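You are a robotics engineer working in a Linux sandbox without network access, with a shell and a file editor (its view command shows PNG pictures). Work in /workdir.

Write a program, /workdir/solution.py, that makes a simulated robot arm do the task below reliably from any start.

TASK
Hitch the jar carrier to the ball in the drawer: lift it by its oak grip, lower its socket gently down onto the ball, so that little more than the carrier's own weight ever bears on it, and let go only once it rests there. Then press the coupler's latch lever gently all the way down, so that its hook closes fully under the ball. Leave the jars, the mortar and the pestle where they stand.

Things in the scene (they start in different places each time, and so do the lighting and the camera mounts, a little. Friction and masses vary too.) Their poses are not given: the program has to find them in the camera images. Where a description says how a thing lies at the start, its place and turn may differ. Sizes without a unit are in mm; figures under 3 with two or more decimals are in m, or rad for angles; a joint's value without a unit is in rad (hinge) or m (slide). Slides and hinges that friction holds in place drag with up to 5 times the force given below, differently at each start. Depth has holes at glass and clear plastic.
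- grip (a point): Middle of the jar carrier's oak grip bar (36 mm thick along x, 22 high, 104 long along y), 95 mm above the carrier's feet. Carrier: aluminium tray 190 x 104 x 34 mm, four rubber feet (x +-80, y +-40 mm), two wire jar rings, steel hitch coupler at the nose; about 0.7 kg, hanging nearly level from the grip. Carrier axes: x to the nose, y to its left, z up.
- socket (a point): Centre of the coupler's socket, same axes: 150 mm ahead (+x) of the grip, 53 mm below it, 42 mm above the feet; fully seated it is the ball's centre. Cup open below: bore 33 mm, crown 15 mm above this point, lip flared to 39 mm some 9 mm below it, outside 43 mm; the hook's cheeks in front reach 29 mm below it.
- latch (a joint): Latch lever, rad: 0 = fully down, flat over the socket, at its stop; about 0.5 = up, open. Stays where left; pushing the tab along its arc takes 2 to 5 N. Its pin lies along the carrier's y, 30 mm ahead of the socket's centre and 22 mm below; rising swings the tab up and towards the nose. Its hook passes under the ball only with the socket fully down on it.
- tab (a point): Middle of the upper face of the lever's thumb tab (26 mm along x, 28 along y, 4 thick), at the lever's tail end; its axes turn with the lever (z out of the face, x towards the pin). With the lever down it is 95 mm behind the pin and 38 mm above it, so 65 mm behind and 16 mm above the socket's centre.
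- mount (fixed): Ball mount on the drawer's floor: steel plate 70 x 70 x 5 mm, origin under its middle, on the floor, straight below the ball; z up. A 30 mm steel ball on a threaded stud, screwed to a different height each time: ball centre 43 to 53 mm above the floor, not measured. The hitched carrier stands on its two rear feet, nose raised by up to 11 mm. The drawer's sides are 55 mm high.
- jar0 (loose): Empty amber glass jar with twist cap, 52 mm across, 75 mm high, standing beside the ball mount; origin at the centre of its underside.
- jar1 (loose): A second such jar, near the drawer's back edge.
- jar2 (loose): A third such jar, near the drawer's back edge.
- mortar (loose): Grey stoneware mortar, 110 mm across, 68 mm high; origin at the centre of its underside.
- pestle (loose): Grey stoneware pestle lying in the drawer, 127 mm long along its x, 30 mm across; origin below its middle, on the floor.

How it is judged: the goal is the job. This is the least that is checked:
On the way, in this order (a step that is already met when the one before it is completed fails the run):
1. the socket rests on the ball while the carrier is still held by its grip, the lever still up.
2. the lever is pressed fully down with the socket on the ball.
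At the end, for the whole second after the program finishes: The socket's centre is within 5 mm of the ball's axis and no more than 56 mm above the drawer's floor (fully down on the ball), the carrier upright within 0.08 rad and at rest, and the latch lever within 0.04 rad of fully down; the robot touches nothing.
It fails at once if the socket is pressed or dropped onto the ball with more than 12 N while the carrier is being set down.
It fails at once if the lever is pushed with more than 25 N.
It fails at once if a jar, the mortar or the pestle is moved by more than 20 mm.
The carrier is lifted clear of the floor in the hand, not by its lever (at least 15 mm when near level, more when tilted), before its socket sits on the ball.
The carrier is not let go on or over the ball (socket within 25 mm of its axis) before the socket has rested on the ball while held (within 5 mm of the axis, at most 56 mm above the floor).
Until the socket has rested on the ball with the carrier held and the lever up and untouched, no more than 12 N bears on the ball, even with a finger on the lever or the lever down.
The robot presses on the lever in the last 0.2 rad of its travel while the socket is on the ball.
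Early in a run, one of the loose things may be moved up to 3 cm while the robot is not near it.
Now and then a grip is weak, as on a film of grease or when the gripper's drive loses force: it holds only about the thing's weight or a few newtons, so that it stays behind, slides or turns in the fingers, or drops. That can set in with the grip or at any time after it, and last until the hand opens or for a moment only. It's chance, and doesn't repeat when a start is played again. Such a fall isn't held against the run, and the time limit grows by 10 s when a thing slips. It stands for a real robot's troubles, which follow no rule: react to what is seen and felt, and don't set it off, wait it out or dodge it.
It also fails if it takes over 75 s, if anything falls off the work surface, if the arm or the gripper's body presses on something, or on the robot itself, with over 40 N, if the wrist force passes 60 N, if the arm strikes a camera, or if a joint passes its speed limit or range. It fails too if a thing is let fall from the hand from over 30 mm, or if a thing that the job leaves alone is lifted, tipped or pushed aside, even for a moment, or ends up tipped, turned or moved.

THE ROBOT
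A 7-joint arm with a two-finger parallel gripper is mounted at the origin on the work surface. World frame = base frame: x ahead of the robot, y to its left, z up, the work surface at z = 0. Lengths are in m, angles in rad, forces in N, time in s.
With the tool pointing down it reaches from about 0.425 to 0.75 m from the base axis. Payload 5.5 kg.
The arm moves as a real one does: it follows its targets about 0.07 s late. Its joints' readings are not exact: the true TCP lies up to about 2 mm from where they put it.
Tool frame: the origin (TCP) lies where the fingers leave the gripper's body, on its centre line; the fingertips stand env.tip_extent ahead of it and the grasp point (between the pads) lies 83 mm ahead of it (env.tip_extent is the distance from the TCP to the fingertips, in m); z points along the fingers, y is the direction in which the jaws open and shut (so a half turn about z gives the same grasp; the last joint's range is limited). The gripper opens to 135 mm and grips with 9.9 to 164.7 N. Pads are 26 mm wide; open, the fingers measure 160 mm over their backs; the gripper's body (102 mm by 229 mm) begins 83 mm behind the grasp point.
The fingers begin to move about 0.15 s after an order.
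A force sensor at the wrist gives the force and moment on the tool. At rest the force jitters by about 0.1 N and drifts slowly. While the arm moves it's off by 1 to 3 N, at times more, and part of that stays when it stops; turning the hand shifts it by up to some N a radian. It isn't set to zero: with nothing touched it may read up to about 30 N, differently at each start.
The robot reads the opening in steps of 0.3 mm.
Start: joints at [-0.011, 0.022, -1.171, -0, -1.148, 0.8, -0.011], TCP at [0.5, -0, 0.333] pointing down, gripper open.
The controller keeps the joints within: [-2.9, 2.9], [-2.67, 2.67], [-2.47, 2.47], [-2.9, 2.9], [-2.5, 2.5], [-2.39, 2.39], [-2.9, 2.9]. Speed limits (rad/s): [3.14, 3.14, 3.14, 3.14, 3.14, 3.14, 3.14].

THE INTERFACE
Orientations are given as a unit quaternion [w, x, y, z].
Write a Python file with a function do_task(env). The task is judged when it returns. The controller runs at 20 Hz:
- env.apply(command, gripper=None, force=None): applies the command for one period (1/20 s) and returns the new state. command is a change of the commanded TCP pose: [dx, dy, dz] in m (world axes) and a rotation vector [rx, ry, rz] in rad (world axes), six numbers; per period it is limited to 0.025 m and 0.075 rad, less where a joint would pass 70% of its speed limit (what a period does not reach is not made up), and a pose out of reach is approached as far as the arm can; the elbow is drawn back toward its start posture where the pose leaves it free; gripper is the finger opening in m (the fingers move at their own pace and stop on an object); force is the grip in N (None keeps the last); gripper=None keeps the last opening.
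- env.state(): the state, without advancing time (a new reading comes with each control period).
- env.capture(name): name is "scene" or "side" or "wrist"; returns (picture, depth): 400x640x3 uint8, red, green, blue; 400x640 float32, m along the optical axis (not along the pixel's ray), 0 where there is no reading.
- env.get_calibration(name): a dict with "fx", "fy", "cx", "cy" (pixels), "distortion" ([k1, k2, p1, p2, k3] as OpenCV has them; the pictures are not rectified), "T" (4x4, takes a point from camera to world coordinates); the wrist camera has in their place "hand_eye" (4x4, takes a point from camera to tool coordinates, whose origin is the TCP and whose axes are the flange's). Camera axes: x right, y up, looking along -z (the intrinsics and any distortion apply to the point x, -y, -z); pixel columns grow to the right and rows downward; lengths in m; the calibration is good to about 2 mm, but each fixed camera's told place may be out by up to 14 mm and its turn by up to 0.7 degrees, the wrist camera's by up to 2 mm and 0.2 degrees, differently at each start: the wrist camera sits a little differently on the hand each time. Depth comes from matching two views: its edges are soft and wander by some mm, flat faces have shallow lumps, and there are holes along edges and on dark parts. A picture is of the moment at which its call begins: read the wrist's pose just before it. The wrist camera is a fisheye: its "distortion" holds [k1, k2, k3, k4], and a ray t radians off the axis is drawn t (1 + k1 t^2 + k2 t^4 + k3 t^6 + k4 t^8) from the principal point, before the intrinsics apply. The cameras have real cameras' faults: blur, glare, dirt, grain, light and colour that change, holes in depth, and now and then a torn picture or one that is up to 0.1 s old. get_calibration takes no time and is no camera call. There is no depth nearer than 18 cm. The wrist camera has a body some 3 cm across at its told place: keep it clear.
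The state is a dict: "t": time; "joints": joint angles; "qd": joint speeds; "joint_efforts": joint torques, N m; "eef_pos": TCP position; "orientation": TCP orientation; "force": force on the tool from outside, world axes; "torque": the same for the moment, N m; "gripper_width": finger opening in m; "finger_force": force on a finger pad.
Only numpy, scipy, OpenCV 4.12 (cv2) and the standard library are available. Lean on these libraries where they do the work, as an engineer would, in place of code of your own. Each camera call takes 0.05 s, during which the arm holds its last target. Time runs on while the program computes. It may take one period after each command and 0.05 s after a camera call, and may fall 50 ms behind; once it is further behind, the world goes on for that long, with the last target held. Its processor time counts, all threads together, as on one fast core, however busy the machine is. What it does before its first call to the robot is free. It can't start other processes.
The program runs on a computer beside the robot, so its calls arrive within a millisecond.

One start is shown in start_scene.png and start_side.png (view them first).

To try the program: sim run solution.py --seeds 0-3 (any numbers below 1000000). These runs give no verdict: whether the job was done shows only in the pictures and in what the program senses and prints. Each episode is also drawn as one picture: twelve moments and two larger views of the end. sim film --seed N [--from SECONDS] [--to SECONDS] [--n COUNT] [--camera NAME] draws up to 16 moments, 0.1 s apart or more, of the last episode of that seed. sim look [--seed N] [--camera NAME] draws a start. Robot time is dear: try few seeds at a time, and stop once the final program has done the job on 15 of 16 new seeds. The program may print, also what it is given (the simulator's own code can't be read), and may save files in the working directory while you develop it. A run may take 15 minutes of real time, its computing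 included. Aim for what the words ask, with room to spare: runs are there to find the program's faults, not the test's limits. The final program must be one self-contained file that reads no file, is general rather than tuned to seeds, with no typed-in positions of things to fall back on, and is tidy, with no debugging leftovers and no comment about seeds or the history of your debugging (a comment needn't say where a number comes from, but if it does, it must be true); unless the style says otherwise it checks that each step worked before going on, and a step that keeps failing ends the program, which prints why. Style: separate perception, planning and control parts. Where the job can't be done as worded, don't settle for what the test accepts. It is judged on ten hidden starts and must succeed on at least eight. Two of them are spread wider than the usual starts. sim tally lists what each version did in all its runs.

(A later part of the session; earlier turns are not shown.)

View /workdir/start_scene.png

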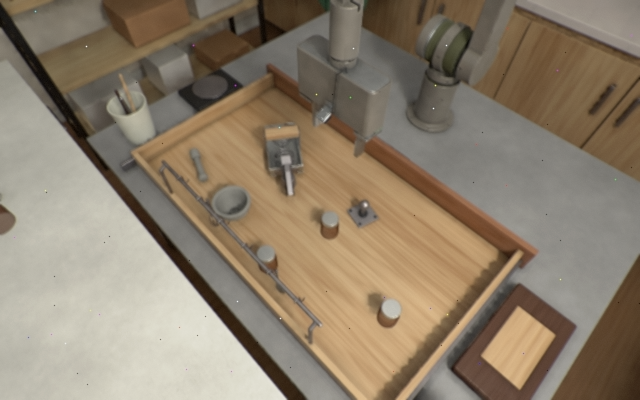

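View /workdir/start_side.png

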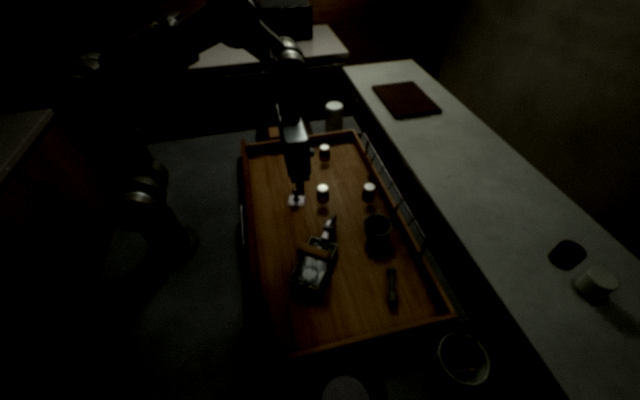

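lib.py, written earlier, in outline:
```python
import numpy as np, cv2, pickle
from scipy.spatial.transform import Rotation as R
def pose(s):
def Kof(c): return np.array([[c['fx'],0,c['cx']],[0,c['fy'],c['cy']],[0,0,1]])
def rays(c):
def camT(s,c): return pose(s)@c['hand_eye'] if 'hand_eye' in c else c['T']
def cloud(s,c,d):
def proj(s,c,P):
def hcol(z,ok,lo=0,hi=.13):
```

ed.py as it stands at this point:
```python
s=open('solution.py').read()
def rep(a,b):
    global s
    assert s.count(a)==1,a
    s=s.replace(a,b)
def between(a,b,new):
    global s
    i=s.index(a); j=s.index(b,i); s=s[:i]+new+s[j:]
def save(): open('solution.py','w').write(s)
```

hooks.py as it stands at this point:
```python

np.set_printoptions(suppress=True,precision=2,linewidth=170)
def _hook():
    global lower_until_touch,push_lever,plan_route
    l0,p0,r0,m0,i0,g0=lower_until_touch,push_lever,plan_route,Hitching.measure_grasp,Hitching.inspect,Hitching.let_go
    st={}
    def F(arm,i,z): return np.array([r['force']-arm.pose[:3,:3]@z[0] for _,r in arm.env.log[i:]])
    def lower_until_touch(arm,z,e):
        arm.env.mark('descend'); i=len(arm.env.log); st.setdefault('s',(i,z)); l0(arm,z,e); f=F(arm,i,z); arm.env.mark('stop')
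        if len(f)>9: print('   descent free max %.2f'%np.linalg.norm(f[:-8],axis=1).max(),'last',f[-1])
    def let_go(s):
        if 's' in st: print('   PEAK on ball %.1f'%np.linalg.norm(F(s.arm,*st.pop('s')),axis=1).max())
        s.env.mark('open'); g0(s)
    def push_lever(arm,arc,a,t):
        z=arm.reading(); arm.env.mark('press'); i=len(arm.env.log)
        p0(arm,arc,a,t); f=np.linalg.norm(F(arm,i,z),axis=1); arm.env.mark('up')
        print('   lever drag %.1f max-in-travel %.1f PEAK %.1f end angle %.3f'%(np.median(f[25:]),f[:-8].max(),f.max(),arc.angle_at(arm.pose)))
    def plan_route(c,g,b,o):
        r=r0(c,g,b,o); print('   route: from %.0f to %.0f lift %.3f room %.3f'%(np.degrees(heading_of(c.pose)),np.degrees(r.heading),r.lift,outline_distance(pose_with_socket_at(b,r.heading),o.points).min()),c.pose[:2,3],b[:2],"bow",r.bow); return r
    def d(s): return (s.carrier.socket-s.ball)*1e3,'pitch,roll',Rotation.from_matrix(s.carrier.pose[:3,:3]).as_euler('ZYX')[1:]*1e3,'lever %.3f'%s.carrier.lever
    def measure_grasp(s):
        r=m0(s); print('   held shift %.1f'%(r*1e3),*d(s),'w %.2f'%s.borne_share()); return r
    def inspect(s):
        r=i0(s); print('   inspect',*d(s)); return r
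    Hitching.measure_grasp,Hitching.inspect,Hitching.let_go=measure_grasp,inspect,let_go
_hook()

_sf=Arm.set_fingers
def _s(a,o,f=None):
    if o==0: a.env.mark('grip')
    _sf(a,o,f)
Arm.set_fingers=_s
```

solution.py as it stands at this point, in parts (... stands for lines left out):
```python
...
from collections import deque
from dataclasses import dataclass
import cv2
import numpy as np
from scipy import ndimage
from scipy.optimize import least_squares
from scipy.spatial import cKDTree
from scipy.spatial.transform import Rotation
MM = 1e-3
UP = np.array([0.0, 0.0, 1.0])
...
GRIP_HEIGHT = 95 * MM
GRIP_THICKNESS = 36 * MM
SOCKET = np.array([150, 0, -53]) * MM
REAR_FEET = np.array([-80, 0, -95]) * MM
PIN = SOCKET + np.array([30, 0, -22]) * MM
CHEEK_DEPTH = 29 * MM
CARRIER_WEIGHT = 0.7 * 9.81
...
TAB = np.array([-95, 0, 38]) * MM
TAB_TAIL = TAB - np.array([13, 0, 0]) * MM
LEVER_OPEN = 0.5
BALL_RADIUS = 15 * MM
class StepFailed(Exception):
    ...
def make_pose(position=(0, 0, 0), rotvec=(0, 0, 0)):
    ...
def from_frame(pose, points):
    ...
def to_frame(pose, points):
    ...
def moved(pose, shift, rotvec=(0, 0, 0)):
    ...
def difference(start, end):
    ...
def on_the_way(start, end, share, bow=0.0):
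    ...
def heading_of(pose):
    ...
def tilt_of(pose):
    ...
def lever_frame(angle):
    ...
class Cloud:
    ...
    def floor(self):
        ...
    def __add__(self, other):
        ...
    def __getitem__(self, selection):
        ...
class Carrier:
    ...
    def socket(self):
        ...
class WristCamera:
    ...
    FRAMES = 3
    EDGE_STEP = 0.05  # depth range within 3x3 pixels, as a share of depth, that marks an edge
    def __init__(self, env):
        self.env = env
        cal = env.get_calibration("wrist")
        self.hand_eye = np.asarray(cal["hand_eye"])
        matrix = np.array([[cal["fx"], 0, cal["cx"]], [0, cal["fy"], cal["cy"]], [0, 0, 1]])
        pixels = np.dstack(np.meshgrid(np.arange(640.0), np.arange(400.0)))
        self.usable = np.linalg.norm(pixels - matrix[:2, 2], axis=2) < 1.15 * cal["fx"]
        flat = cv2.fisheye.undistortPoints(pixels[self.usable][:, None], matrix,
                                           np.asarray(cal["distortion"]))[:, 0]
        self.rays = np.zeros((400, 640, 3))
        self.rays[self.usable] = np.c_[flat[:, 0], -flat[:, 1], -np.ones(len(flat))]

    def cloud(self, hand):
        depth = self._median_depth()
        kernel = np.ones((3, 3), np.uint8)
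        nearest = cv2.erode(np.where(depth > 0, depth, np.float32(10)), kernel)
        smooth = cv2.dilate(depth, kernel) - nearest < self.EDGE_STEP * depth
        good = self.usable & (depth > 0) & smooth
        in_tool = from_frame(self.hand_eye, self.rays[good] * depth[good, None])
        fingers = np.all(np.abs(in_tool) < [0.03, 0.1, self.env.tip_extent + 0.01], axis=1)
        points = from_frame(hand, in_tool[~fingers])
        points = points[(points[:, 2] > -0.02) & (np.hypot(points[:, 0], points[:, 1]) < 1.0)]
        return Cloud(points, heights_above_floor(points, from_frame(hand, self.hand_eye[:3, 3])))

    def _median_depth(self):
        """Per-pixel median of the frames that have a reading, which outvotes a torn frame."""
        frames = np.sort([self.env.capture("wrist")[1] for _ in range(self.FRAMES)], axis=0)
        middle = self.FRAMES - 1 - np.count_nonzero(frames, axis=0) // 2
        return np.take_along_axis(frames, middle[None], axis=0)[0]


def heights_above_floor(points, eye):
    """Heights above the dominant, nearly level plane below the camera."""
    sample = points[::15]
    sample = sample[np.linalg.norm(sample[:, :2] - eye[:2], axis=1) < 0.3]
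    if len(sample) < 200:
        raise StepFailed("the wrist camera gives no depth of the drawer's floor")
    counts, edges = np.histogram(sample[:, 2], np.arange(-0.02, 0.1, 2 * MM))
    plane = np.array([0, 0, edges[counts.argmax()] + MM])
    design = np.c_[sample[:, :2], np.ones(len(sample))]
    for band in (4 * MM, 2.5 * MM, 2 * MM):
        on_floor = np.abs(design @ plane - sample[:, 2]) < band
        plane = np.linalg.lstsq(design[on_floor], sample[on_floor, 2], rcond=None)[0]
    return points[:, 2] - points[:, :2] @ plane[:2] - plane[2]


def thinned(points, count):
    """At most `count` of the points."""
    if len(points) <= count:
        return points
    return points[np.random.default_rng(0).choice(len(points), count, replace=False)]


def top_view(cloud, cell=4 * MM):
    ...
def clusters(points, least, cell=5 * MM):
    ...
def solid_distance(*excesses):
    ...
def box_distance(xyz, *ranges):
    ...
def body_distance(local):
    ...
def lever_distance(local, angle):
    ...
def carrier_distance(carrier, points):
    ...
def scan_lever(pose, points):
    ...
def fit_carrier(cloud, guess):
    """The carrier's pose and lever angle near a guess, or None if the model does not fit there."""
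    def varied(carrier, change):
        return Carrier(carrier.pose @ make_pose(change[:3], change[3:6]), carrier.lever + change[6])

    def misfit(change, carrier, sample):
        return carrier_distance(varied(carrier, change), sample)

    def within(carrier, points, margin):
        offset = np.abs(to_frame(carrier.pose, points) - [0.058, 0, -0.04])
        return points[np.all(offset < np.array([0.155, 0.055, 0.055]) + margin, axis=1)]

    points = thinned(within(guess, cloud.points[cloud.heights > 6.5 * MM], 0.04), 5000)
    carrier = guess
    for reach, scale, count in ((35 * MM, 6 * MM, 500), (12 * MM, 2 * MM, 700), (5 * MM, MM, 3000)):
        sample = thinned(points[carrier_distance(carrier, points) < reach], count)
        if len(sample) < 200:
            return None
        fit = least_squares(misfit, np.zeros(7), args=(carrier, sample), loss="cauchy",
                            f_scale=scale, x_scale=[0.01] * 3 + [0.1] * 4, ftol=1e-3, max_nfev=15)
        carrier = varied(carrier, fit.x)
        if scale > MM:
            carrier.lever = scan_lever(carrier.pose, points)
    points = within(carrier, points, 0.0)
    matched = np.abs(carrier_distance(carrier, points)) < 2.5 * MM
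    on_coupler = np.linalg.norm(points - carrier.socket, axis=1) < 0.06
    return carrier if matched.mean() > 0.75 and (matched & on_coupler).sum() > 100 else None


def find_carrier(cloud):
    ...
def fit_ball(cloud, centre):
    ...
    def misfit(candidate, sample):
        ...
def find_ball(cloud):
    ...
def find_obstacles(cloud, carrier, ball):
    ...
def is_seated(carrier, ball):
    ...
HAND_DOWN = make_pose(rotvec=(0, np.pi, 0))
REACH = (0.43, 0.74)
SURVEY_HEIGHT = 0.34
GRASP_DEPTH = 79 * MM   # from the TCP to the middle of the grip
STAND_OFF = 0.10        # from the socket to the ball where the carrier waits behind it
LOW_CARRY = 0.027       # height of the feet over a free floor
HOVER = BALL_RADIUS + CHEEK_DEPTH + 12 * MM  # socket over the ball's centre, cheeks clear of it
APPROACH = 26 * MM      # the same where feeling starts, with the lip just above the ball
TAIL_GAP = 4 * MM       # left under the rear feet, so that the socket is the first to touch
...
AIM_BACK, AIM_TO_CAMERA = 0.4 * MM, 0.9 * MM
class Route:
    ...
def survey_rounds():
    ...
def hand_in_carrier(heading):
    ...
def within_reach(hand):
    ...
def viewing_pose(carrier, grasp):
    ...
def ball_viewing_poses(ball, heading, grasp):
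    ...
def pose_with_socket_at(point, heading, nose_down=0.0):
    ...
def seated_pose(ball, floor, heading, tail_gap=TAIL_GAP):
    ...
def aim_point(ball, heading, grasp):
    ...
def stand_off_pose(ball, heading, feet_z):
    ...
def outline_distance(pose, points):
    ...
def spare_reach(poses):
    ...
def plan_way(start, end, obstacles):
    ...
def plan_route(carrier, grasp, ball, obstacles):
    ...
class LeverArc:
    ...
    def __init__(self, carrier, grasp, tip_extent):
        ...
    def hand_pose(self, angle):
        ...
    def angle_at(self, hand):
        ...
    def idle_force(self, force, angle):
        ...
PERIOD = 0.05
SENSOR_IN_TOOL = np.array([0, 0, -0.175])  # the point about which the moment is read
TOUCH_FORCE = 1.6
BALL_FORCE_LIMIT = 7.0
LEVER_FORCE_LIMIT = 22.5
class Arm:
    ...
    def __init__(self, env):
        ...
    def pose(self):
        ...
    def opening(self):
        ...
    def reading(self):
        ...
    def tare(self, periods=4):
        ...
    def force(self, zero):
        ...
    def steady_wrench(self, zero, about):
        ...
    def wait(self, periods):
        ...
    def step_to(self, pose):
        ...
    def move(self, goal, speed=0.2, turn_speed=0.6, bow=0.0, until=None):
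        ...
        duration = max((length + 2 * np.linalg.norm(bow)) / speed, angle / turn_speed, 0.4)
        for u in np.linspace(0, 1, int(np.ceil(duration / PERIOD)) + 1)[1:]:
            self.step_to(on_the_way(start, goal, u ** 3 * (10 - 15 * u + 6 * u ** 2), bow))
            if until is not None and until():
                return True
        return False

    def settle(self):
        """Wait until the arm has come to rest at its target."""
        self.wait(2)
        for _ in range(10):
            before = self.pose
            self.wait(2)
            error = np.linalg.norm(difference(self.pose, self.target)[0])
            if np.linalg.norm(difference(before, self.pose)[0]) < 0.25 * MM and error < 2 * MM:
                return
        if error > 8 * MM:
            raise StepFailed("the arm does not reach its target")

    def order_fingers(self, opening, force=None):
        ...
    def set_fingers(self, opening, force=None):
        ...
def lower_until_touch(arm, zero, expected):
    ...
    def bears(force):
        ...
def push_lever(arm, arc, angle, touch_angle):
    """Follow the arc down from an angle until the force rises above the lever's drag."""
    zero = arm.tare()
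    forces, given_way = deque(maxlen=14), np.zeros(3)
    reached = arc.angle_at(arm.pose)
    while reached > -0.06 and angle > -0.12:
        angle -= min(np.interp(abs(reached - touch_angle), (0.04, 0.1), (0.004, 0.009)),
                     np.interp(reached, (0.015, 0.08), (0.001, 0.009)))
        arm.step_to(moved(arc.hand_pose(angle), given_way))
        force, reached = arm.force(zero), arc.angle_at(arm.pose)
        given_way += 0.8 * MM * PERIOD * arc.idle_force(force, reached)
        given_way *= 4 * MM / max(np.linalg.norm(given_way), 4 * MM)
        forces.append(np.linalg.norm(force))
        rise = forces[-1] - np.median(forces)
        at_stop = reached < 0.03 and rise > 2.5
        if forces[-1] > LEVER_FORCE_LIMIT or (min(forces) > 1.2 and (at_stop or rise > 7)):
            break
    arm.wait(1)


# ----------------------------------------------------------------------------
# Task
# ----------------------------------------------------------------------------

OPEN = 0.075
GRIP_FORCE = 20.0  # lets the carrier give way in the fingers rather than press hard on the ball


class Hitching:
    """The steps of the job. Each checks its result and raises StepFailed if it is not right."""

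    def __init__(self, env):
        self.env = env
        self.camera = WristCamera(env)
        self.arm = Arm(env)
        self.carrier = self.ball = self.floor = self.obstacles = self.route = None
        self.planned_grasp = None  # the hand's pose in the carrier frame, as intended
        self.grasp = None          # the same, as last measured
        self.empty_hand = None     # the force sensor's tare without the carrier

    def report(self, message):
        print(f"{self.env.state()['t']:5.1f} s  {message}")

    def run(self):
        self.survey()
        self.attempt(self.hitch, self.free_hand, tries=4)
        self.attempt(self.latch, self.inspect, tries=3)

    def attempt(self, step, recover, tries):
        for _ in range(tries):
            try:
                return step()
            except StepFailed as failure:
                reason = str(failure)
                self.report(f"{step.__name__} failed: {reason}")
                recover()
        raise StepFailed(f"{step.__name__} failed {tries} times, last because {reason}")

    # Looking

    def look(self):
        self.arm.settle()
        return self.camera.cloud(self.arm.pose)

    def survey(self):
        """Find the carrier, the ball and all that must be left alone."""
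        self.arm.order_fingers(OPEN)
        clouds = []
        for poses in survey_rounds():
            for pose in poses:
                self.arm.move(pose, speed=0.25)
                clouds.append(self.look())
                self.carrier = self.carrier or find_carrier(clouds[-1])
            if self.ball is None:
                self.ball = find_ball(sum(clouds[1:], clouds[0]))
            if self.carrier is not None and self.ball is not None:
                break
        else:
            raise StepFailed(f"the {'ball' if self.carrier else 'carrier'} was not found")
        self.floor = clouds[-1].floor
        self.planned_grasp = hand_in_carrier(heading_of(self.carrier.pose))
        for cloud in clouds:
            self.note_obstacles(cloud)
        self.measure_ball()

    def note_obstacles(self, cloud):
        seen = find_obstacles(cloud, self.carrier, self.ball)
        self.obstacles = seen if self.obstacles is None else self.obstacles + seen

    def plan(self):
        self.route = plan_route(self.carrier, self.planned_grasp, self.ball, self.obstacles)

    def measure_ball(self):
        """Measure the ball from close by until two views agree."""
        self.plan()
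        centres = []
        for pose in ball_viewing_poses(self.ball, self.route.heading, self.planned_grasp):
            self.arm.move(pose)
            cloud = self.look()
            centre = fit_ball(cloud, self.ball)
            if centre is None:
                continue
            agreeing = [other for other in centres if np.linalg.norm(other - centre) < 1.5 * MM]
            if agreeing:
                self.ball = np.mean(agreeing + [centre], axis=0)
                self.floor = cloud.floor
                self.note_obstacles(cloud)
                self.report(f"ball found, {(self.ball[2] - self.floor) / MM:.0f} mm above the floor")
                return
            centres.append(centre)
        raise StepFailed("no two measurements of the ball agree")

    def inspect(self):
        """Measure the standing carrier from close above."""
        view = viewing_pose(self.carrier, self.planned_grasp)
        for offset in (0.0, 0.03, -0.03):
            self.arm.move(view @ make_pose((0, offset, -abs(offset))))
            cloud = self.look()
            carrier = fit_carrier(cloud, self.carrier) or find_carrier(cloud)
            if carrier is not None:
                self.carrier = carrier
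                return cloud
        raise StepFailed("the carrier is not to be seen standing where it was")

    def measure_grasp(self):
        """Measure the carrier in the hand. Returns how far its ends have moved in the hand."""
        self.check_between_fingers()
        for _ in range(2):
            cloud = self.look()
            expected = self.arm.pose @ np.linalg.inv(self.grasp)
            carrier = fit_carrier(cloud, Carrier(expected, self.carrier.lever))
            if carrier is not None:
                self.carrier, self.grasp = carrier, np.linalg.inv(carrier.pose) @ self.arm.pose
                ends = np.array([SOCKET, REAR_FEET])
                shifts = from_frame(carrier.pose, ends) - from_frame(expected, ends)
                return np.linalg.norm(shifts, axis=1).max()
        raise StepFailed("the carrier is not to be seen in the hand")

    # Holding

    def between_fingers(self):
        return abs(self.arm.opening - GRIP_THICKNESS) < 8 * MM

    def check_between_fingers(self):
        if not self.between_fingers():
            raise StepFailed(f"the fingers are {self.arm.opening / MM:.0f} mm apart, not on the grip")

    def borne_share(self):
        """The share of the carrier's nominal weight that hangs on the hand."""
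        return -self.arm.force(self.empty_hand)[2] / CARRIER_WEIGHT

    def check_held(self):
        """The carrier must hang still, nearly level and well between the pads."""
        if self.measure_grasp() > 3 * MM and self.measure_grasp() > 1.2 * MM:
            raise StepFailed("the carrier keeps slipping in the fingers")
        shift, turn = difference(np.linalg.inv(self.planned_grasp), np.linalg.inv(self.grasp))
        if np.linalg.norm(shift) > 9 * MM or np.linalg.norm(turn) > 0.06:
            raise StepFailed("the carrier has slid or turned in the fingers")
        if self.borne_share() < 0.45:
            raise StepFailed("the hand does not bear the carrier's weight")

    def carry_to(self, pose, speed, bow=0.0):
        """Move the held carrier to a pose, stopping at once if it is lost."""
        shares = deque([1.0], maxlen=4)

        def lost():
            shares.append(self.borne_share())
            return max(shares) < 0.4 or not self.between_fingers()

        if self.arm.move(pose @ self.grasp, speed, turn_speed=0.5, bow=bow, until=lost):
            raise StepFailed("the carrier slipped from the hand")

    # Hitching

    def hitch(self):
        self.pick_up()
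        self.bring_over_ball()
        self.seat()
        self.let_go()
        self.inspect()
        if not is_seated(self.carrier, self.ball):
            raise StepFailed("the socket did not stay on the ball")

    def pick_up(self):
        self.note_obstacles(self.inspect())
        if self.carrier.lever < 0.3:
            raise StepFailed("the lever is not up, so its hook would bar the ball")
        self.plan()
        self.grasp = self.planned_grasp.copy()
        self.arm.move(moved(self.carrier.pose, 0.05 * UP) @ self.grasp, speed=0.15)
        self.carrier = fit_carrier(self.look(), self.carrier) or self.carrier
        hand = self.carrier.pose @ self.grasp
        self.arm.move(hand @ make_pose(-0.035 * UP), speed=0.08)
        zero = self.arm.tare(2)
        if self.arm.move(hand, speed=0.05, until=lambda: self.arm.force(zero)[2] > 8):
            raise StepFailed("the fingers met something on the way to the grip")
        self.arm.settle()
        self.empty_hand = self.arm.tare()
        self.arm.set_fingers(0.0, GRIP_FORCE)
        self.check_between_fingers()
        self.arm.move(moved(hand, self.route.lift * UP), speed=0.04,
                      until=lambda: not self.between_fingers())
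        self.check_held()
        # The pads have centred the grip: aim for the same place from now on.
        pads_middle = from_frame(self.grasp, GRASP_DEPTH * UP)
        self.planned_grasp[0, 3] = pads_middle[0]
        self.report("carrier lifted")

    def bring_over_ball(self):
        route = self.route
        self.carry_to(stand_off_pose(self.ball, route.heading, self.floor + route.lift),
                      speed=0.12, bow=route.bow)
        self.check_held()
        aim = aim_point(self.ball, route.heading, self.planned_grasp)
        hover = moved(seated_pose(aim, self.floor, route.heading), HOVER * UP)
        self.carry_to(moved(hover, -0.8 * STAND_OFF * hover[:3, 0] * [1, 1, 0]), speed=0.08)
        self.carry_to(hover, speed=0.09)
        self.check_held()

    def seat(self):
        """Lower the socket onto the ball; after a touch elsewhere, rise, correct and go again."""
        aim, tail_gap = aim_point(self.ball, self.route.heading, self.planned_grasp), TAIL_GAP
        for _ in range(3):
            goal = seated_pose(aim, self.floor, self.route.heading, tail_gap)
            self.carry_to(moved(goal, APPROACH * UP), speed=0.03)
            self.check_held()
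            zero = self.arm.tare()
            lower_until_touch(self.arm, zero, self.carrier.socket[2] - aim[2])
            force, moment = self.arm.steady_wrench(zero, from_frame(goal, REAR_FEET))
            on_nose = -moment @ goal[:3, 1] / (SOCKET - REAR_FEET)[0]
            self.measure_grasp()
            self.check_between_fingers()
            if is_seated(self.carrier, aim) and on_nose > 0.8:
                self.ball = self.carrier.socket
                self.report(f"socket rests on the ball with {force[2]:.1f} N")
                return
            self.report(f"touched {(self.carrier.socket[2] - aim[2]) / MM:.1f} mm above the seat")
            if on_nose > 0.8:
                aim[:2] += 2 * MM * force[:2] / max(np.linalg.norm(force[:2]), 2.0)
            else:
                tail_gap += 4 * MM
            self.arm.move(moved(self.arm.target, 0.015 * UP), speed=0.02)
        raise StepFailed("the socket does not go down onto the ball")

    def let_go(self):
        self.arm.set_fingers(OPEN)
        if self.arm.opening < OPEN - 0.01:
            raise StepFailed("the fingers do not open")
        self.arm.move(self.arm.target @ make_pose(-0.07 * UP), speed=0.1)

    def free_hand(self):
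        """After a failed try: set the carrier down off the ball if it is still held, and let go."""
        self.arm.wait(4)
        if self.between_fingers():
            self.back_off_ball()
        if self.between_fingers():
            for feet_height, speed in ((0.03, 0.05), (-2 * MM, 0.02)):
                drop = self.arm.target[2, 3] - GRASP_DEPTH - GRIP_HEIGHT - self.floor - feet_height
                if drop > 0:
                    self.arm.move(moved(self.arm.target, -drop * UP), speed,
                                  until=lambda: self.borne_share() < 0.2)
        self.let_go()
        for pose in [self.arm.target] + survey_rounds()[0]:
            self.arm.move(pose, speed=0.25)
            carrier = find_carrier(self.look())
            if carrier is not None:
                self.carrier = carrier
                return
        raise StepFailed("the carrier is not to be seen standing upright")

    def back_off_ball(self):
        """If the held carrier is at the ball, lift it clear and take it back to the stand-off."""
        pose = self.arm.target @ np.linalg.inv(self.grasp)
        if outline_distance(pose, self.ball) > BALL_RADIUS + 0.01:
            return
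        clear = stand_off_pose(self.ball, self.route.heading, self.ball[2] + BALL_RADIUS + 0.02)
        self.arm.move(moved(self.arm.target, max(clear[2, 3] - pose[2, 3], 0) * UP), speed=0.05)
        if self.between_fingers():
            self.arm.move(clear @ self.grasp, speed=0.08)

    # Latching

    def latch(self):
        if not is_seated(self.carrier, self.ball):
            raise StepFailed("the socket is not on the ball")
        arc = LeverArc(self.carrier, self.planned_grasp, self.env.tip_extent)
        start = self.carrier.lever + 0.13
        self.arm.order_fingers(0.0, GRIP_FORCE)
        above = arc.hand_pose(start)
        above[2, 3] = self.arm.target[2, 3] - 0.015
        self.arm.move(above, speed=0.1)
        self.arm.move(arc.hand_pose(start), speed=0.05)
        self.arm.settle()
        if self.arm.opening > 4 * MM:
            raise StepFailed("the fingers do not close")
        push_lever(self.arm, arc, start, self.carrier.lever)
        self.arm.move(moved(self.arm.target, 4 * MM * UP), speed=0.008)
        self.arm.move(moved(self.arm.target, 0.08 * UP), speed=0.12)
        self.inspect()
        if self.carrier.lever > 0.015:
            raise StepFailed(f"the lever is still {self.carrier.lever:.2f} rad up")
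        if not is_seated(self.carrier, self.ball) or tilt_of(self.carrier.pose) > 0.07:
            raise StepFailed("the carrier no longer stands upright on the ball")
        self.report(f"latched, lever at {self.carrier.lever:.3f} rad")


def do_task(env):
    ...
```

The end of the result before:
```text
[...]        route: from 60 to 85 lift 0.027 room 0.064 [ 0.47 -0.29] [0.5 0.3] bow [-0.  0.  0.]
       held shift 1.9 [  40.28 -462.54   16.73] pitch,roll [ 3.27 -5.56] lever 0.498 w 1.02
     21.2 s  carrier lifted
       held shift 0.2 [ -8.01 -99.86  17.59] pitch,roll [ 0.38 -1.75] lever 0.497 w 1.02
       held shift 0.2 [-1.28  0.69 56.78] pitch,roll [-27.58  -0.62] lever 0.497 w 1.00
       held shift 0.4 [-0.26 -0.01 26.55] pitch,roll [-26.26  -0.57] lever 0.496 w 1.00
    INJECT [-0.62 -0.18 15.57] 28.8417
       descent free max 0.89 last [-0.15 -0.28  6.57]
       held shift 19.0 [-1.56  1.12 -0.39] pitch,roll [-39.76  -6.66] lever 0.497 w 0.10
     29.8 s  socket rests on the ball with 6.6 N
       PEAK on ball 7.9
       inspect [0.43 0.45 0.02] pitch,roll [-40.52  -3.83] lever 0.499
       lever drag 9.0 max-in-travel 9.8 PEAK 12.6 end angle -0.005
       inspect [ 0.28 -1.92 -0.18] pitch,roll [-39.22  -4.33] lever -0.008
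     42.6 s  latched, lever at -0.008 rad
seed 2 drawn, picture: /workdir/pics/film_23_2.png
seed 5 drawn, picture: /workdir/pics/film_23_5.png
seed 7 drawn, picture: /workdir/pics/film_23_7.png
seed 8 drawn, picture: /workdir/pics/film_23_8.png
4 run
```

```bash
cd /workdir; python3 - <<'E'
from lib import *
np.set_printoptions(suppress=True,precision=1)
for k in (4111,23446,29333):
    c,sh,log,marks=pickle.load(open(f'data/r_{k}.pkl','rb'))
    i=[i for n,i in marks if n=='grip'][-1]; f=np.array([l[1]['force']-log[i][1]['force'] for l in log[i:i+35]])
    print(k,'regrasp on ball: side',np.linalg.norm(f[:,:2],axis=1).max().round(1),'down',f[:,2].max().round(1))
from ed import *
rep('''            self.measure_grasp()
            self.check_between_fingers()
            if is_seated''','''            if self.measure_grasp() > 6 * MM or not self.between_fingers():
                raise StepFailed("the carrier slipped while it was being lowered")
            if is_seated''')
between('    def free_hand','        for pose in [self.arm.target]','''    def free_hand(self):
        """After a failed try: let go of the carrier where it stands safely, and find it again."""
        self.arm.wait(4)
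        if self.between_fingers() and not is_seated(self.carrier, self.ball):
            self.back_off_ball()
            self.set_on_floor()
        self.let_go()
''')
rep('''    # Latching
''','''    def set_on_floor(self):
        for feet_height, speed in ((0.03, 0.05), (-2 * MM, 0.015)):
            drop = self.arm.target[2, 3] - GRASP_DEPTH - GRIP_HEIGHT - self.floor - feet_height
            if drop > 0 and self.arm.move(moved(self.arm.target, -drop * UP), speed,
                                          until=lambda: self.borne_share() < 0.3):
                self.arm.halt()
                return

    # Latching
''')
rep('''    def settle(self):''','''    def halt(self):
        """Take the target back to where the arm is, so that it does not press on."""
        self.step_to(self.pose)

    def settle(self):''')
rep('''            raise StepFailed("the fingers met something''','''            self.arm.halt()
            raise StepFailed("the fingers met something''')
rep('self.free_hand, tries=4','self.free_hand, tries=5')
rep('''        self.arm.order_fingers(0.0, GRIP_FORCE)
        above''','''        self.arm.order_fingers(0.0, GRIP_FORCE)
        above''')
rep('''"""Follow the arc down from an angle until the force rises above the lever's drag."""''','''"""Follow the arc down until the force rises above the lever's drag. Returns that force."""''')
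rep('''            break
    arm.wait(1)
''','''            break
    arm.wait(1)
    return np.linalg.norm(arm.force(zero))
''')
rep('        push_lever(self.arm, arc','        force = push_lever(self.arm, arc')
rep('''self.report(f"latched, lever at {self.carrier.lever:.3f} rad")''','''self.report(f"latched with {force:.1f} N, lever at {self.carrier.lever:.3f} rad, "
                    f"carrier tilted {tilt_of(self.carrier.pose):.3f} rad")''')
save()
E
sed -n '/^# Planning/,$p' solution.py | sed -n '/^# Task/,$p'; awk 'length>101' solution.py; sim run solution.py --seeds 100-103
```

```text
4111 regrasp on ball: side 2.1 down 7.8
23446 regrasp on ball: side 4.7 down 7.6
29333 regrasp on ball: side 4.9 down 0.9
# Task
# ----------------------------------------------------------------------------

OPEN = 0.075
GRIP_FORCE = 20.0  # lets the carrier give way in the fingers rather than press hard on the ball


class Hitching:
    """The steps of the job. Each checks its result and raises StepFailed if it is not right."""

    def __init__(self, env):
        self.env = env
        self.camera = WristCamera(env)
        self.arm = Arm(env)
        self.carrier = self.ball = self.floor = self.obstacles = self.route = None
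        self.planned_grasp = None  # the hand's pose in the carrier frame, as intended
        self.grasp = None          # the same, as last measured
        self.empty_hand = None     # the force sensor's tare without the carrier

    def report(self, message):
        print(f"{self.env.state()['t']:5.1f} s  {message}")

    def run(self):
        self.survey()
        self.attempt(self.hitch, self.free_hand, tries=5)
        self.attempt(self.latch, self.inspect, tries=3)

    def attempt(self, step, recover, tries):
        for _ in range(tries):
            try:
                return step()
            except StepFailed as failure:
                reason = str(failure)
                self.report(f"{step.__name__} failed: {reason}")
                recover()
        raise StepFailed(f"{step.__name__} failed {tries} times, last because {reason}")

    # Looking

    def look(self):
        self.arm.settle()
        return self.camera.cloud(self.arm.pose)

    def survey(self):
        """Find the carrier, the ball and all that must be left alone."""
        self.arm.order_fingers(OPEN)
        clouds = []
        for poses in survey_rounds():
            for pose in poses:
                self.arm.move(pose, speed=0.25)
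                clouds.append(self.look())
                self.carrier = self.carrier or find_carrier(clouds[-1])
            if self.ball is None:
                self.ball = find_ball(sum(clouds[1:], clouds[0]))
            if self.carrier is not None and self.ball is not None:
                break
        else:
            raise StepFailed(f"the {'ball' if self.carrier else 'carrier'} was not found")
        self.floor = clouds[-1].floor
        self.planned_grasp = hand_in_carrier(heading_of(self.carrier.pose))
        for cloud in clouds:
            self.note_obstacles(cloud)
        self.measure_ball()

    def note_obstacles(self, cloud):
        seen = find_obstacles(cloud, self.carrier, self.ball)
        self.obstacles = seen if self.obstacles is None else self.obstacles + seen

    def plan(self):
        self.route = plan_route(self.carrier, self.planned_grasp, self.ball, self.obstacles)

    def measure_ball(self):
        """Measure the ball from close by until two views agree."""
        self.plan()
        centres = []
        for pose in ball_viewing_poses(self.ball, self.route.heading, self.planned_grasp):
            self.arm.move(pose)
            cloud = self.look()
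            centre = fit_ball(cloud, self.ball)
            if centre is None:
                continue
            agreeing = [other for other in centres if np.linalg.norm(other - centre) < 1.5 * MM]
            if agreeing:
                self.ball = np.mean(agreeing + [centre], axis=0)
                self.floor = cloud.floor
                self.note_obstacles(cloud)
                self.report(f"ball found, {(self.ball[2] - self.floor) / MM:.0f} mm above the floor")
                return
            centres.append(centre)
        raise StepFailed("no two measurements of the ball agree")

    def inspect(self):
        """Measure the standing carrier from close above."""
        view = viewing_pose(self.carrier, self.planned_grasp)
        for offset in (0.0, 0.03, -0.03):
            self.arm.move(view @ make_pose((0, offset, -abs(offset))))
            cloud = self.look()
            carrier = fit_carrier(cloud, self.carrier) or find_carrier(cloud)
            if carrier is not None:
                self.carrier = carrier
                return cloud
        raise StepFailed("the carrier is not to be seen standing where it was")

    def measure_grasp(self):
        """Measure the carrier in the hand. Returns how far its ends have moved in the hand."""
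        self.check_between_fingers()
        for _ in range(2):
            cloud = self.look()
            expected = self.arm.pose @ np.linalg.inv(self.grasp)
            carrier = fit_carrier(cloud, Carrier(expected, self.carrier.lever))
            if carrier is not None:
                self.carrier, self.grasp = carrier, np.linalg.inv(carrier.pose) @ self.arm.pose
                ends = np.array([SOCKET, REAR_FEET])
                shifts = from_frame(carrier.pose, ends) - from_frame(expected, ends)
                return np.linalg.norm(shifts, axis=1).max()
        raise StepFailed("the carrier is not to be seen in the hand")

    # Holding

    def between_fingers(self):
        return abs(self.arm.opening - GRIP_THICKNESS) < 8 * MM

    def check_between_fingers(self):
        if not self.between_fingers():
            raise StepFailed(f"the fingers are {self.arm.opening / MM:.0f} mm apart, not on the grip")

    def borne_share(self):
        """The share of the carrier's nominal weight that hangs on the hand."""
        return -self.arm.force(self.empty_hand)[2] / CARRIER_WEIGHT

    def check_held(self):
        """The carrier must hang still, nearly level and well between the pads."""
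        if self.measure_grasp() > 3 * MM and self.measure_grasp() > 1.2 * MM:
            raise StepFailed("the carrier keeps slipping in the fingers")
        shift, turn = difference(np.linalg.inv(self.planned_grasp), np.linalg.inv(self.grasp))
        if np.linalg.norm(shift) > 9 * MM or np.linalg.norm(turn) > 0.06:
            raise StepFailed("the carrier has slid or turned in the fingers")
        if self.borne_share() < 0.45:
            raise StepFailed("the hand does not bear the carrier's weight")

    def carry_to(self, pose, speed, bow=0.0):
        """Move the held carrier to a pose, stopping at once if it is lost."""
        shares = deque([1.0], maxlen=4)

        def lost():
            shares.append(self.borne_share())
            return max(shares) < 0.4 or not self.between_fingers()

        if self.arm.move(pose @ self.grasp, speed, turn_speed=0.5, bow=bow, until=lost):
            raise StepFailed("the carrier slipped from the hand")

    # Hitching

    def hitch(self):
        self.pick_up()
        self.bring_over_ball()
        self.seat()
        self.let_go()
        self.inspect()
        if not is_seated(self.carrier, self.ball):
            raise StepFailed("the socket did not stay on the ball")

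    def pick_up(self):
        self.note_obstacles(self.inspect())
        if self.carrier.lever < 0.3:
            raise StepFailed("the lever is not up, so its hook would bar the ball")
        self.plan()
        self.grasp = self.planned_grasp.copy()
        self.arm.move(moved(self.carrier.pose, 0.05 * UP) @ self.grasp, speed=0.15)
        self.carrier = fit_carrier(self.look(), self.carrier) or self.carrier
        hand = self.carrier.pose @ self.grasp
        self.arm.move(hand @ make_pose(-0.035 * UP), speed=0.08)
        zero = self.arm.tare(2)
        if self.arm.move(hand, speed=0.05, until=lambda: self.arm.force(zero)[2] > 8):
            self.arm.halt()
            raise StepFailed("the fingers met something on the way to the grip")
        self.arm.settle()
        self.empty_hand = self.arm.tare()
        self.arm.set_fingers(0.0, GRIP_FORCE)
        self.check_between_fingers()
        self.arm.move(moved(hand, self.route.lift * UP), speed=0.04,
                      until=lambda: not self.between_fingers())
        self.check_held()
        # The pads have centred the grip: aim for the same place from now on.
        pads_middle = from_frame(self.grasp, GRASP_DEPTH * UP)
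        self.planned_grasp[0, 3] = pads_middle[0]
        self.report("carrier lifted")

    def bring_over_ball(self):
        route = self.route
        self.carry_to(stand_off_pose(self.ball, route.heading, self.floor + route.lift),
                      speed=0.12, bow=route.bow)
        self.check_held()
        aim = aim_point(self.ball, route.heading, self.planned_grasp)
        hover = moved(seated_pose(aim, self.floor, route.heading), HOVER * UP)
        self.carry_to(moved(hover, -0.8 * STAND_OFF * hover[:3, 0] * [1, 1, 0]), speed=0.08)
        self.carry_to(hover, speed=0.09)
        self.check_held()

    def seat(self):
        """Lower the socket onto the ball; after a touch elsewhere, rise, correct and go again."""
        aim, tail_gap = aim_point(self.ball, self.route.heading, self.planned_grasp), TAIL_GAP
        for _ in range(3):
            goal = seated_pose(aim, self.floor, self.route.heading, tail_gap)
            self.carry_to(moved(goal, APPROACH * UP), speed=0.03)
            self.check_held()
            zero = self.arm.tare()
            lower_until_touch(self.arm, zero, self.carrier.socket[2] - aim[2])
            force, moment = self.arm.steady_wrench(zero, from_frame(goal, REAR_FEET))
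            on_nose = -moment @ goal[:3, 1] / (SOCKET - REAR_FEET)[0]
            if self.measure_grasp() > 6 * MM or not self.between_fingers():
                raise StepFailed("the carrier slipped while it was being lowered")
            if is_seated(self.carrier, aim) and on_nose > 0.8:
                self.ball = self.carrier.socket
                self.report(f"socket rests on the ball with {force[2]:.1f} N")
                return
            self.report(f"touched {(self.carrier.socket[2] - aim[2]) / MM:.1f} mm above the seat")
            if on_nose > 0.8:
                aim[:2] += 2 * MM * force[:2] / max(np.linalg.norm(force[:2]), 2.0)
            else:
                tail_gap += 4 * MM
            self.arm.move(moved(self.arm.target, 0.015 * UP), speed=0.02)
        raise StepFailed("the socket does not go down onto the ball")

    def let_go(self):
        self.arm.set_fingers(OPEN)
        if self.arm.opening < OPEN - 0.01:
            raise StepFailed("the fingers do not open")
        self.arm.move(self.arm.target @ make_pose(-0.07 * UP), speed=0.1)

    def free_hand(self):
        """After a failed try: let go of the carrier where it stands safely, and find it again."""
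        self.arm.wait(4)
        if self.between_fingers() and not is_seated(self.carrier, self.ball):
            self.back_off_ball()
            self.set_on_floor()
        self.let_go()
        for pose in [self.arm.target] + survey_rounds()[0]:
            self.arm.move(pose, speed=0.25)
            carrier = find_carrier(self.look())
            if carrier is not None:
                self.carrier = carrier
                return
        raise StepFailed("the carrier is not to be seen standing upright")

    def back_off_ball(self):
        """If the held carrier is at the ball, lift it clear and take it back to the stand-off."""
        pose = self.arm.target @ np.linalg.inv(self.grasp)
        if outline_distance(pose, self.ball) > BALL_RADIUS + 0.01:
            return
        clear = stand_off_pose(self.ball, self.route.heading, self.ball[2] + BALL_RADIUS + 0.02)
        self.arm.move(moved(self.arm.target, max(clear[2, 3] - pose[2, 3], 0) * UP), speed=0.05)
        if self.between_fingers():
            self.arm.move(clear @ self.grasp, speed=0.08)

    def set_on_floor(self):
        for feet_height, speed in ((0.03, 0.05), (-2 * MM, 0.015)):
            drop = self.arm.target[2, 3] - GRASP_DEPTH - GRIP_HEIGHT - self.floor - feet_height
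            if drop > 0 and self.arm.move(moved(self.arm.target, -drop * UP), speed,
                                          until=lambda: self.borne_share() < 0.3):
                self.arm.halt()
                return

    # Latching

    def latch(self):
        if not is_seated(self.carrier, self.ball):
            raise StepFailed("the socket is not on the ball")
        arc = LeverArc(self.carrier, self.planned_grasp, self.env.tip_extent)
        start = self.carrier.lever + 0.13
        self.arm.order_fingers(0.0, GRIP_FORCE)
        above = arc.hand_pose(start)
        above[2, 3] = self.arm.target[2, 3] - 0.015
        self.arm.move(above, speed=0.1)
        self.arm.move(arc.hand_pose(start), speed=0.05)
        self.arm.settle()
        if self.arm.opening > 4 * MM:
            raise StepFailed("the fingers do not close")
        force = push_lever(self.arm, arc, start, self.carrier.lever)
        self.arm.move(moved(self.arm.target, 4 * MM * UP), speed=0.008)
        self.arm.move(moved(self.arm.target, 0.08 * UP), speed=0.12)
        self.inspect()
        if self.carrier.lever > 0.015:
            raise StepFailed(f"the lever is still {self.carrier.lever:.2f} rad up")
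        if not is_seated(self.carrier, self.ball) or tilt_of(self.carrier.pose) > 0.07:
            raise StepFailed("the carrier no longer stands upright on the ball")
        self.report(f"latched with {force:.1f} N, lever at {self.carrier.lever:.3f} rad, "
                    f"carrier tilted {tilt_of(self.carrier.pose):.3f} rad")


def do_task(env):
    job = Hitching(env)
    try:
        job.run()
    except StepFailed as failure:
        job.report(f"stopped: {failure}")
            raise StepFailed(f"the fingers are {self.arm.opening / MM:.0f} mm apart, not on the grip")
seed 100: ran (44.22 s, 1.17 s of it while the program computed)
  peaks (forces smoothed over 0.04 s; joint_speed as a share of its limit): {'wrist_N': 12.48, 'joint_speed': 0.37}
  printed:
      5.2 s  ball found, 53 mm above the floor
     10.4 s  hitch failed: the fingers are 26 mm apart, not on the grip
     19.2 s  carrier lifted
     29.4 s  socket rests on the ball with 2.7 N
     42.9 s  latched with 7.4 N, lever at -0.008 rad, carrier tilted 0.043 rad
seed 101: ran (37.18 s, 0.98 s of it while the program computed)
  peaks (forces smoothed over 0.04 s; joint_speed as a share of its limit): {'wrist_N': 10.07, 'joint_speed': 0.44}
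  printed:
      5.6 s  ball found, 46 mm above the floor
     12.2 s  carrier lifted
     22.8 s  socket rests on the ball with 3.5 N
     35.9 s  latched with 7.6 N, lever at -0.005 rad, carrier tilted 0.012 rad
seed 102: ran (37.94 s, 1.14 s of it while the program computed)
  peaks (forces smoothed over 0.04 s; joint_speed as a share of its limit): {'wrist_N': 11.39, 'joint_speed': 0.4}
  printed:
      6.5 s  ball found, 49 mm above the floor
     14.8 s  carrier lifted
     24.6 s  socket rests on the ball with 3.1 N
     36.6 s  latched with 11.0 N, lever at -0.006 rad, carrier tilted 0.030 rad
seed 103: ran (49.63 s, 1.93 s of it while the program computed)
  peaks (forces smoothed over 0.04 s; joint_speed as a share of its limit): {'wrist_N': 11.77, 'joint_speed': 0.4}
  printed:
      5.7 s  ball found, 52 mm above the floor
     12.4 s  hitch failed: the carrier is not to be seen in the hand
     25.3 s  carrier lifted
     35.7 s  socket rests on the ball with 2.5 N
     48.3 s  latched with 11.8 N, lever at -0.007 rad, carrier tilted 0.036 rad
seed 100 drawn, picture: /workdir/pics/film_27_100.png
seed 101 drawn, picture: /workdir/pics/film_27_101.png
seed 102 drawn, picture: /workdir/pics/film_27_102.png
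seed 103 drawn, picture: /workdir/pics/film_27_103.png
4 run
```

```bash
cd /workdir; sim film --seed 103 --from 10.4 --to 14 --n 12 --camera wrist | tee o.txt; cp $(awk '{print $2}' o.txt) m.png
```

View /workdir/m.png

```text
picture: /workdir/pics/part_2_103.png
```

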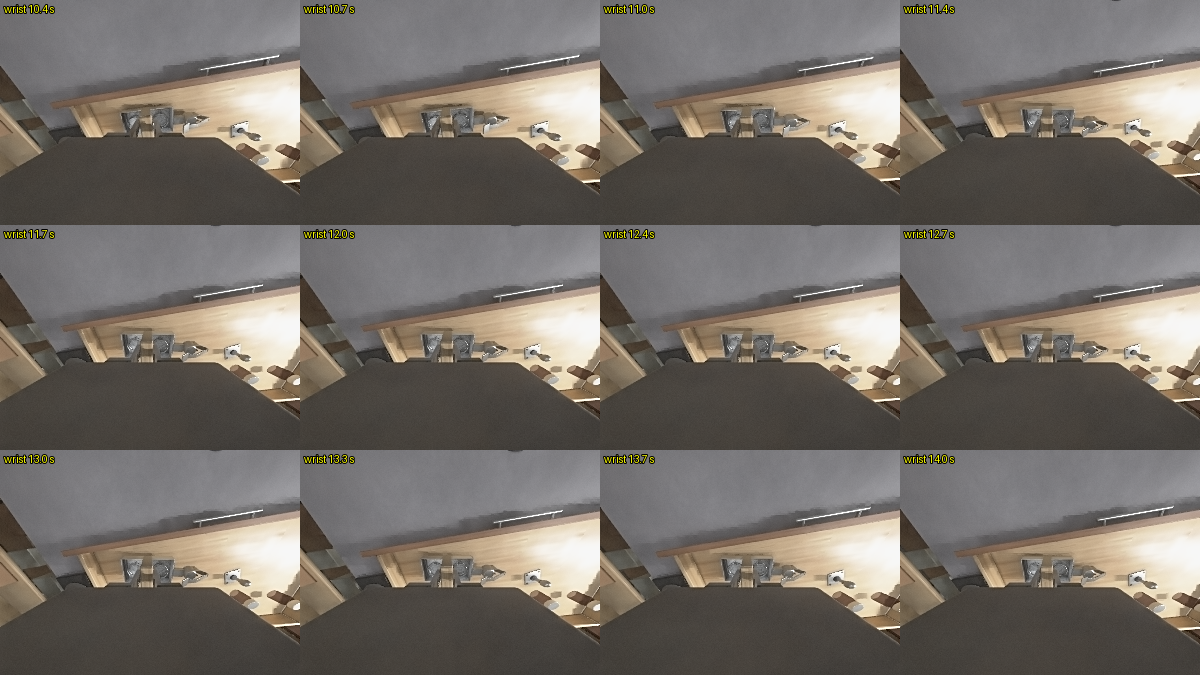

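```bash
cd /workdir; cp solution.py old.py; python3 - <<'E'
from ed import *
rep('''        return Cloud(points, heights_above_floor(points, from_frame(hand, self.hand_eye[:3, 3])))
''','''        cloud = Cloud(points, heights_above_floor(points, hand[:3, 3], self.floor))
        if self.floor is None:
            self.floor = cloud.floor
        return cloud
''')
rep('''        cal = env.get_calibration("wrist")
''','''        self.floor = None  # from the first view, taken high over the working area
        cal = env.get_calibration("wrist")
''')
between('def heights_above_floor','def thinned','''def heights_above_floor(points, centre, level=None):
    """Heights above the plane near `level` around a centre; by default the commonest level.

    Close to the drawer's front the work surface fills most of a picture, so what lies
    nearer the base than the working area is left out.
    """
    sample = points[::10]
    sample = sample[(np.linalg.norm(sample[:, :2] - centre[:2], axis=1) < 0.33)
                    & (np.linalg.norm(sample[:, :2], axis=1) > 0.38)]
    if level is None:
        counts, edges = np.histogram(sample[:, 2], np.arange(-0.02, 0.1, 2 * MM))
        level = edges[counts.argmax()] + MM
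    plane = np.array([0, 0, level])
    design = np.c_[sample[:, :2], np.ones(len(sample))]
    for band in (3 * MM, 2 * MM, 2 * MM, 1.5 * MM):
        on_floor = np.abs(design @ plane - sample[:, 2]) < band
        if on_floor.sum() < 100:
            raise StepFailed("the wrist camera gives no depth of the drawer's floor")
        plane = np.linalg.lstsq(design[on_floor], sample[on_floor, 2], rcond=None)[0]
    return points[:, 2] - points[:, :2] @ plane[:2] - plane[2]


''')
rep('''        if self.between_fingers() and not is_seated(self.carrier, self.ball):
''','''        if self.between_fingers() and not is_seated(self.held_carrier(), self.ball):
''')
rep('''            expected = self.arm.pose @ np.linalg.inv(self.grasp)
            carrier = fit_carrier(cloud, Carrier(expected, self.carrier.lever))
''','''            expected = self.held_carrier()
            carrier = fit_carrier(cloud, expected)
''')
rep('from_frame(expected, ends)','from_frame(expected.pose, ends)')
rep('pose = self.arm.target @ np.linalg.inv(self.grasp)','pose = self.held_carrier().pose')
rep('''    def between_fingers''','''    def held_carrier(self):
        """Where the carrier is if it has stayed put in the hand."""
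        return Carrier(self.arm.pose @ np.linalg.inv(self.grasp), self.carrier.lever)

    def between_fingers''')
rep('''f"the fingers are {self.arm.opening / MM:.0f} mm apart, not on the grip"''','''"the grip is not between the fingers"''')
rep('''                self.report(f"ball found, {(self.ball[2] - self.floor) / MM:.0f} mm above the floor")''','''                self.report(f"ball found at {(self.ball[2] - self.floor) / MM:.0f} mm height")''')
save()
h=open('hooks.py').read().replace('p0(arm,arc,a,t);','res=p0(arm,arc,a,t);').replace("arc.angle_at(arm.pose)))\n","arc.angle_at(arm.pose))); return res\n")
open('hooks.py','w').write(h)
E
rm data/r_*; sed 's/^    return carrier if matched.mean/    print("      fit %.2f %d"%(matched.mean(),(matched \& on_coupler).sum()))\n&/' solution.py | cat - hooks.py wrap.py > dev.py; sim run dev.py --seeds 103,104,105 | grep -vE "held shift|inspect" | tr '\n' '|' | sed 's/| *fit/ fit/g' | tr '|' '\n'
cat > a4.py <<'E'
from lib import *
import glob, solution as S, old as O
np.set_printoptions(suppress=True,linewidth=190,precision=1)
for f in glob.glob('data/r_*'):
    c,sh,log,m=pickle.load(open(f,'rb'))
    class E:
        tip_extent=.0942
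        def get_calibration(s,n): return c
        def capture(s,n):
            d=np.zeros((400,640),np.float32); d[:290]=sh[s.i][1][1]/2e4; s.i+=1; return None,d
    for M in (O,S):
        e=E();e.i=0;cam=M.WristCamera(e);out=[]
        while e.i<len(sh):
            T=pose(sh[e.i][0]);C=cam.cloud(T); pl=np.linalg.lstsq(np.c_[C.points[::50,:2]-T[:2,3],np.ones(len(C.points[::50]))],(C.points[:,2]-C.heights)[::50],rcond=None)[0]; out.append((pl[2]*1e3,np.hypot(*pl[:2])*1e3))
        print(f,M.__name__);print(np.array(out).T)
E
python3 a4.py
```

```text
seed 103: ran (36.03 s, 1.07 s of it while the program computed)
  peaks (forces smoothed over 0.04 s; joint_speed as a share of its limit): {'wrist_N': 11.52, 'joint_speed': 0.39}
  printed:
    key 25498 fit 0.97 888 fit 0.97 888 fit 0.91 761
       route: from 88 to 88 lift 0.027 room 0.065 [ 0.43 -0.27] [0.54 0.13] bow [-0.  0.  0.] fit 0.99 1185
      5.7 s  ball found at 52 mm height fit 1.00 565 fit 0.99 535
       route: from 87 to 87 lift 0.027 room 0.064 [ 0.42 -0.28] [0.54 0.13] bow [-0.  0.  0.] fit 0.99 816 fit 0.99 1189
     11.9 s  carrier lifted fit 0.99 1165 fit 0.99 1169 fit 0.99 1185
       descent free max 0.90 last [ 0.15 -0.68  2.84] fit 0.99 1152
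     22.3 s  socket rests on the ball with 3.0 N
       PEAK on ball 3.7 fit 0.99 638
       lever drag 7.5 max-in-travel 8.3 PEAK 11.7 end angle 0.005 fit 0.99 805
     34.7 s  latched with 11.6 N, lever at -0.008 rad, carrier tilted 0.036 rad
seed 104: ran (37.23 s, 0.98 s of it while the program computed)
  peaks (forces smoothed over 0.04 s; joint_speed as a share of its limit): {'wrist_N': 13.02, 'joint_speed': 0.37}
  printed:
    key 20895 fit 0.99 572 fit 0.99 572 fit 0.96 1039
       route: from 98 to 83 lift 0.027 room 0.043 [ 0.5  -0.13] [0.58 0.31] bow [-0.  0.  0.] fit 0.98 1362
      5.6 s  ball found at 47 mm height fit 1.00 574 fit 1.00 574
       route: from 98 to 83 lift 0.027 room 0.042 [ 0.48 -0.14] [0.58 0.31] bow [-0.  0.  0.] fit 0.99 805 fit 0.99 1232
     11.9 s  carrier lifted fit 0.99 1179 fit 0.99 1143 fit 0.99 1162
       descent free max 1.54 last [-0.41 -0.67  3.05] fit 0.98 1209
     22.6 s  socket rests on the ball with 3.4 N
       PEAK on ball 4.2 fit 0.99 601
       lever drag 9.0 max-in-travel 9.8 PEAK 12.8 end angle -0.001 fit 0.99 752
     35.9 s  latched with 12.5 N, lever at -0.007 rad, carrier tilted 0.018 rad
seed 105: ran (36.48 s, 0.97 s of it while the program computed)
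  peaks (forces smoothed over 0.04 s; joint_speed as a share of its limit): {'wrist_N': 9.11, 'joint_speed': 0.37}
  printed:
    key 44949 fit 0.99 493 fit 0.99 493 fit 0.96 909
       route: from 98 to 93 lift 0.027 room 0.062 [ 0.54 -0.13] [0.58 0.28] bow [-0.  0.  0.] fit 0.99 1119
      5.3 s  ball found at 47 mm height fit 1.00 667 fit 1.00 666
       route: from 98 to 93 lift 0.027 room 0.063 [ 0.55 -0.11] [0.58 0.28] bow [-0.  0.  0.] fit 0.99 812 fit 0.99 1179
     11.8 s  carrier lifted fit 0.99 1099 fit 0.99 1174 fit 0.99 1158
       descent free max 0.82 last [-0.46 -0.6   3.19] fit 0.98 1156
     22.0 s  socket rests on the ball with 3.7 N
       PEAK on ball 4.4 fit 0.99 640
       lever drag 5.3 max-in-travel 6.6 PEAK 8.6 end angle -0.013 fit 0.98 803
     35.2 s  latched with 8.6 N, lever at -0.007 rad, carrier tilted 0.017 rad
seed 103 drawn, picture: /workdir/pics/film_30_103.png
seed 104 drawn, picture: /workdir/pics/film_30_104.png
seed 105 drawn, picture: /workdir/pics/film_30_105.png
3 run
data/r_20895.pkl old
[[10.  10.   9.9 10.   9.9  9.8  9.8  9.9  9.9  9.9 10.  10.  10. ]
 [ 2.1  2.5  2.8  3.1  2.2  2.2  2.2  2.6  2.7  2.8  2.7  2.7  2.8]]
data/r_20895.pkl solution
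[[10.  10.   9.9  9.9  9.8  9.8  9.8  9.9  9.9  9.9 10.  10.  10. ]
 [ 2.1  2.6  2.7  3.1  2.2  2.2  2.1  2.7  2.8  2.8  2.8  2.8  2.8]]
data/r_25498.pkl old
[[ 9.4  9.3  9.3  9.3  9.2 -0.7 -0.7  9.3  9.2  9.3  9.3  9.3  9.3]
 [ 4.4  4.3  4.2  4.2  4.1  3.9  4.3  4.1  4.   4.1  4.1  4.2  4.4]]
data/r_25498.pkl solution
[[9.4 9.3 9.3 9.3 9.2 9.2 9.2 9.3 9.2 9.3 9.3 9.3 9.3]
 [4.1 4.2 4.3 4.2 4.1 3.4 3.8 4.  4.1 4.3 4.1 4.3 4.4]]
data/r_44949.pkl old
[[12.1 12.  11.5 11.5 11.6 11.4 11.2 11.4 11.5 11.4 11.3 11.7 11.7]
 [ 3.9  3.6  3.7  3.8  4.2  4.   4.2  4.   3.8  3.9  3.8  3.7  3.7]]
data/r_44949.pkl solution
[[12.1 12.  11.5 11.5 11.6 11.4 11.3 11.4 11.5 11.4 11.3 11.7 11.7]
 [ 4.   3.6  3.8  3.8  4.2  4.   4.1  4.1  3.7  3.8  3.8  3.7  3.7]]
```

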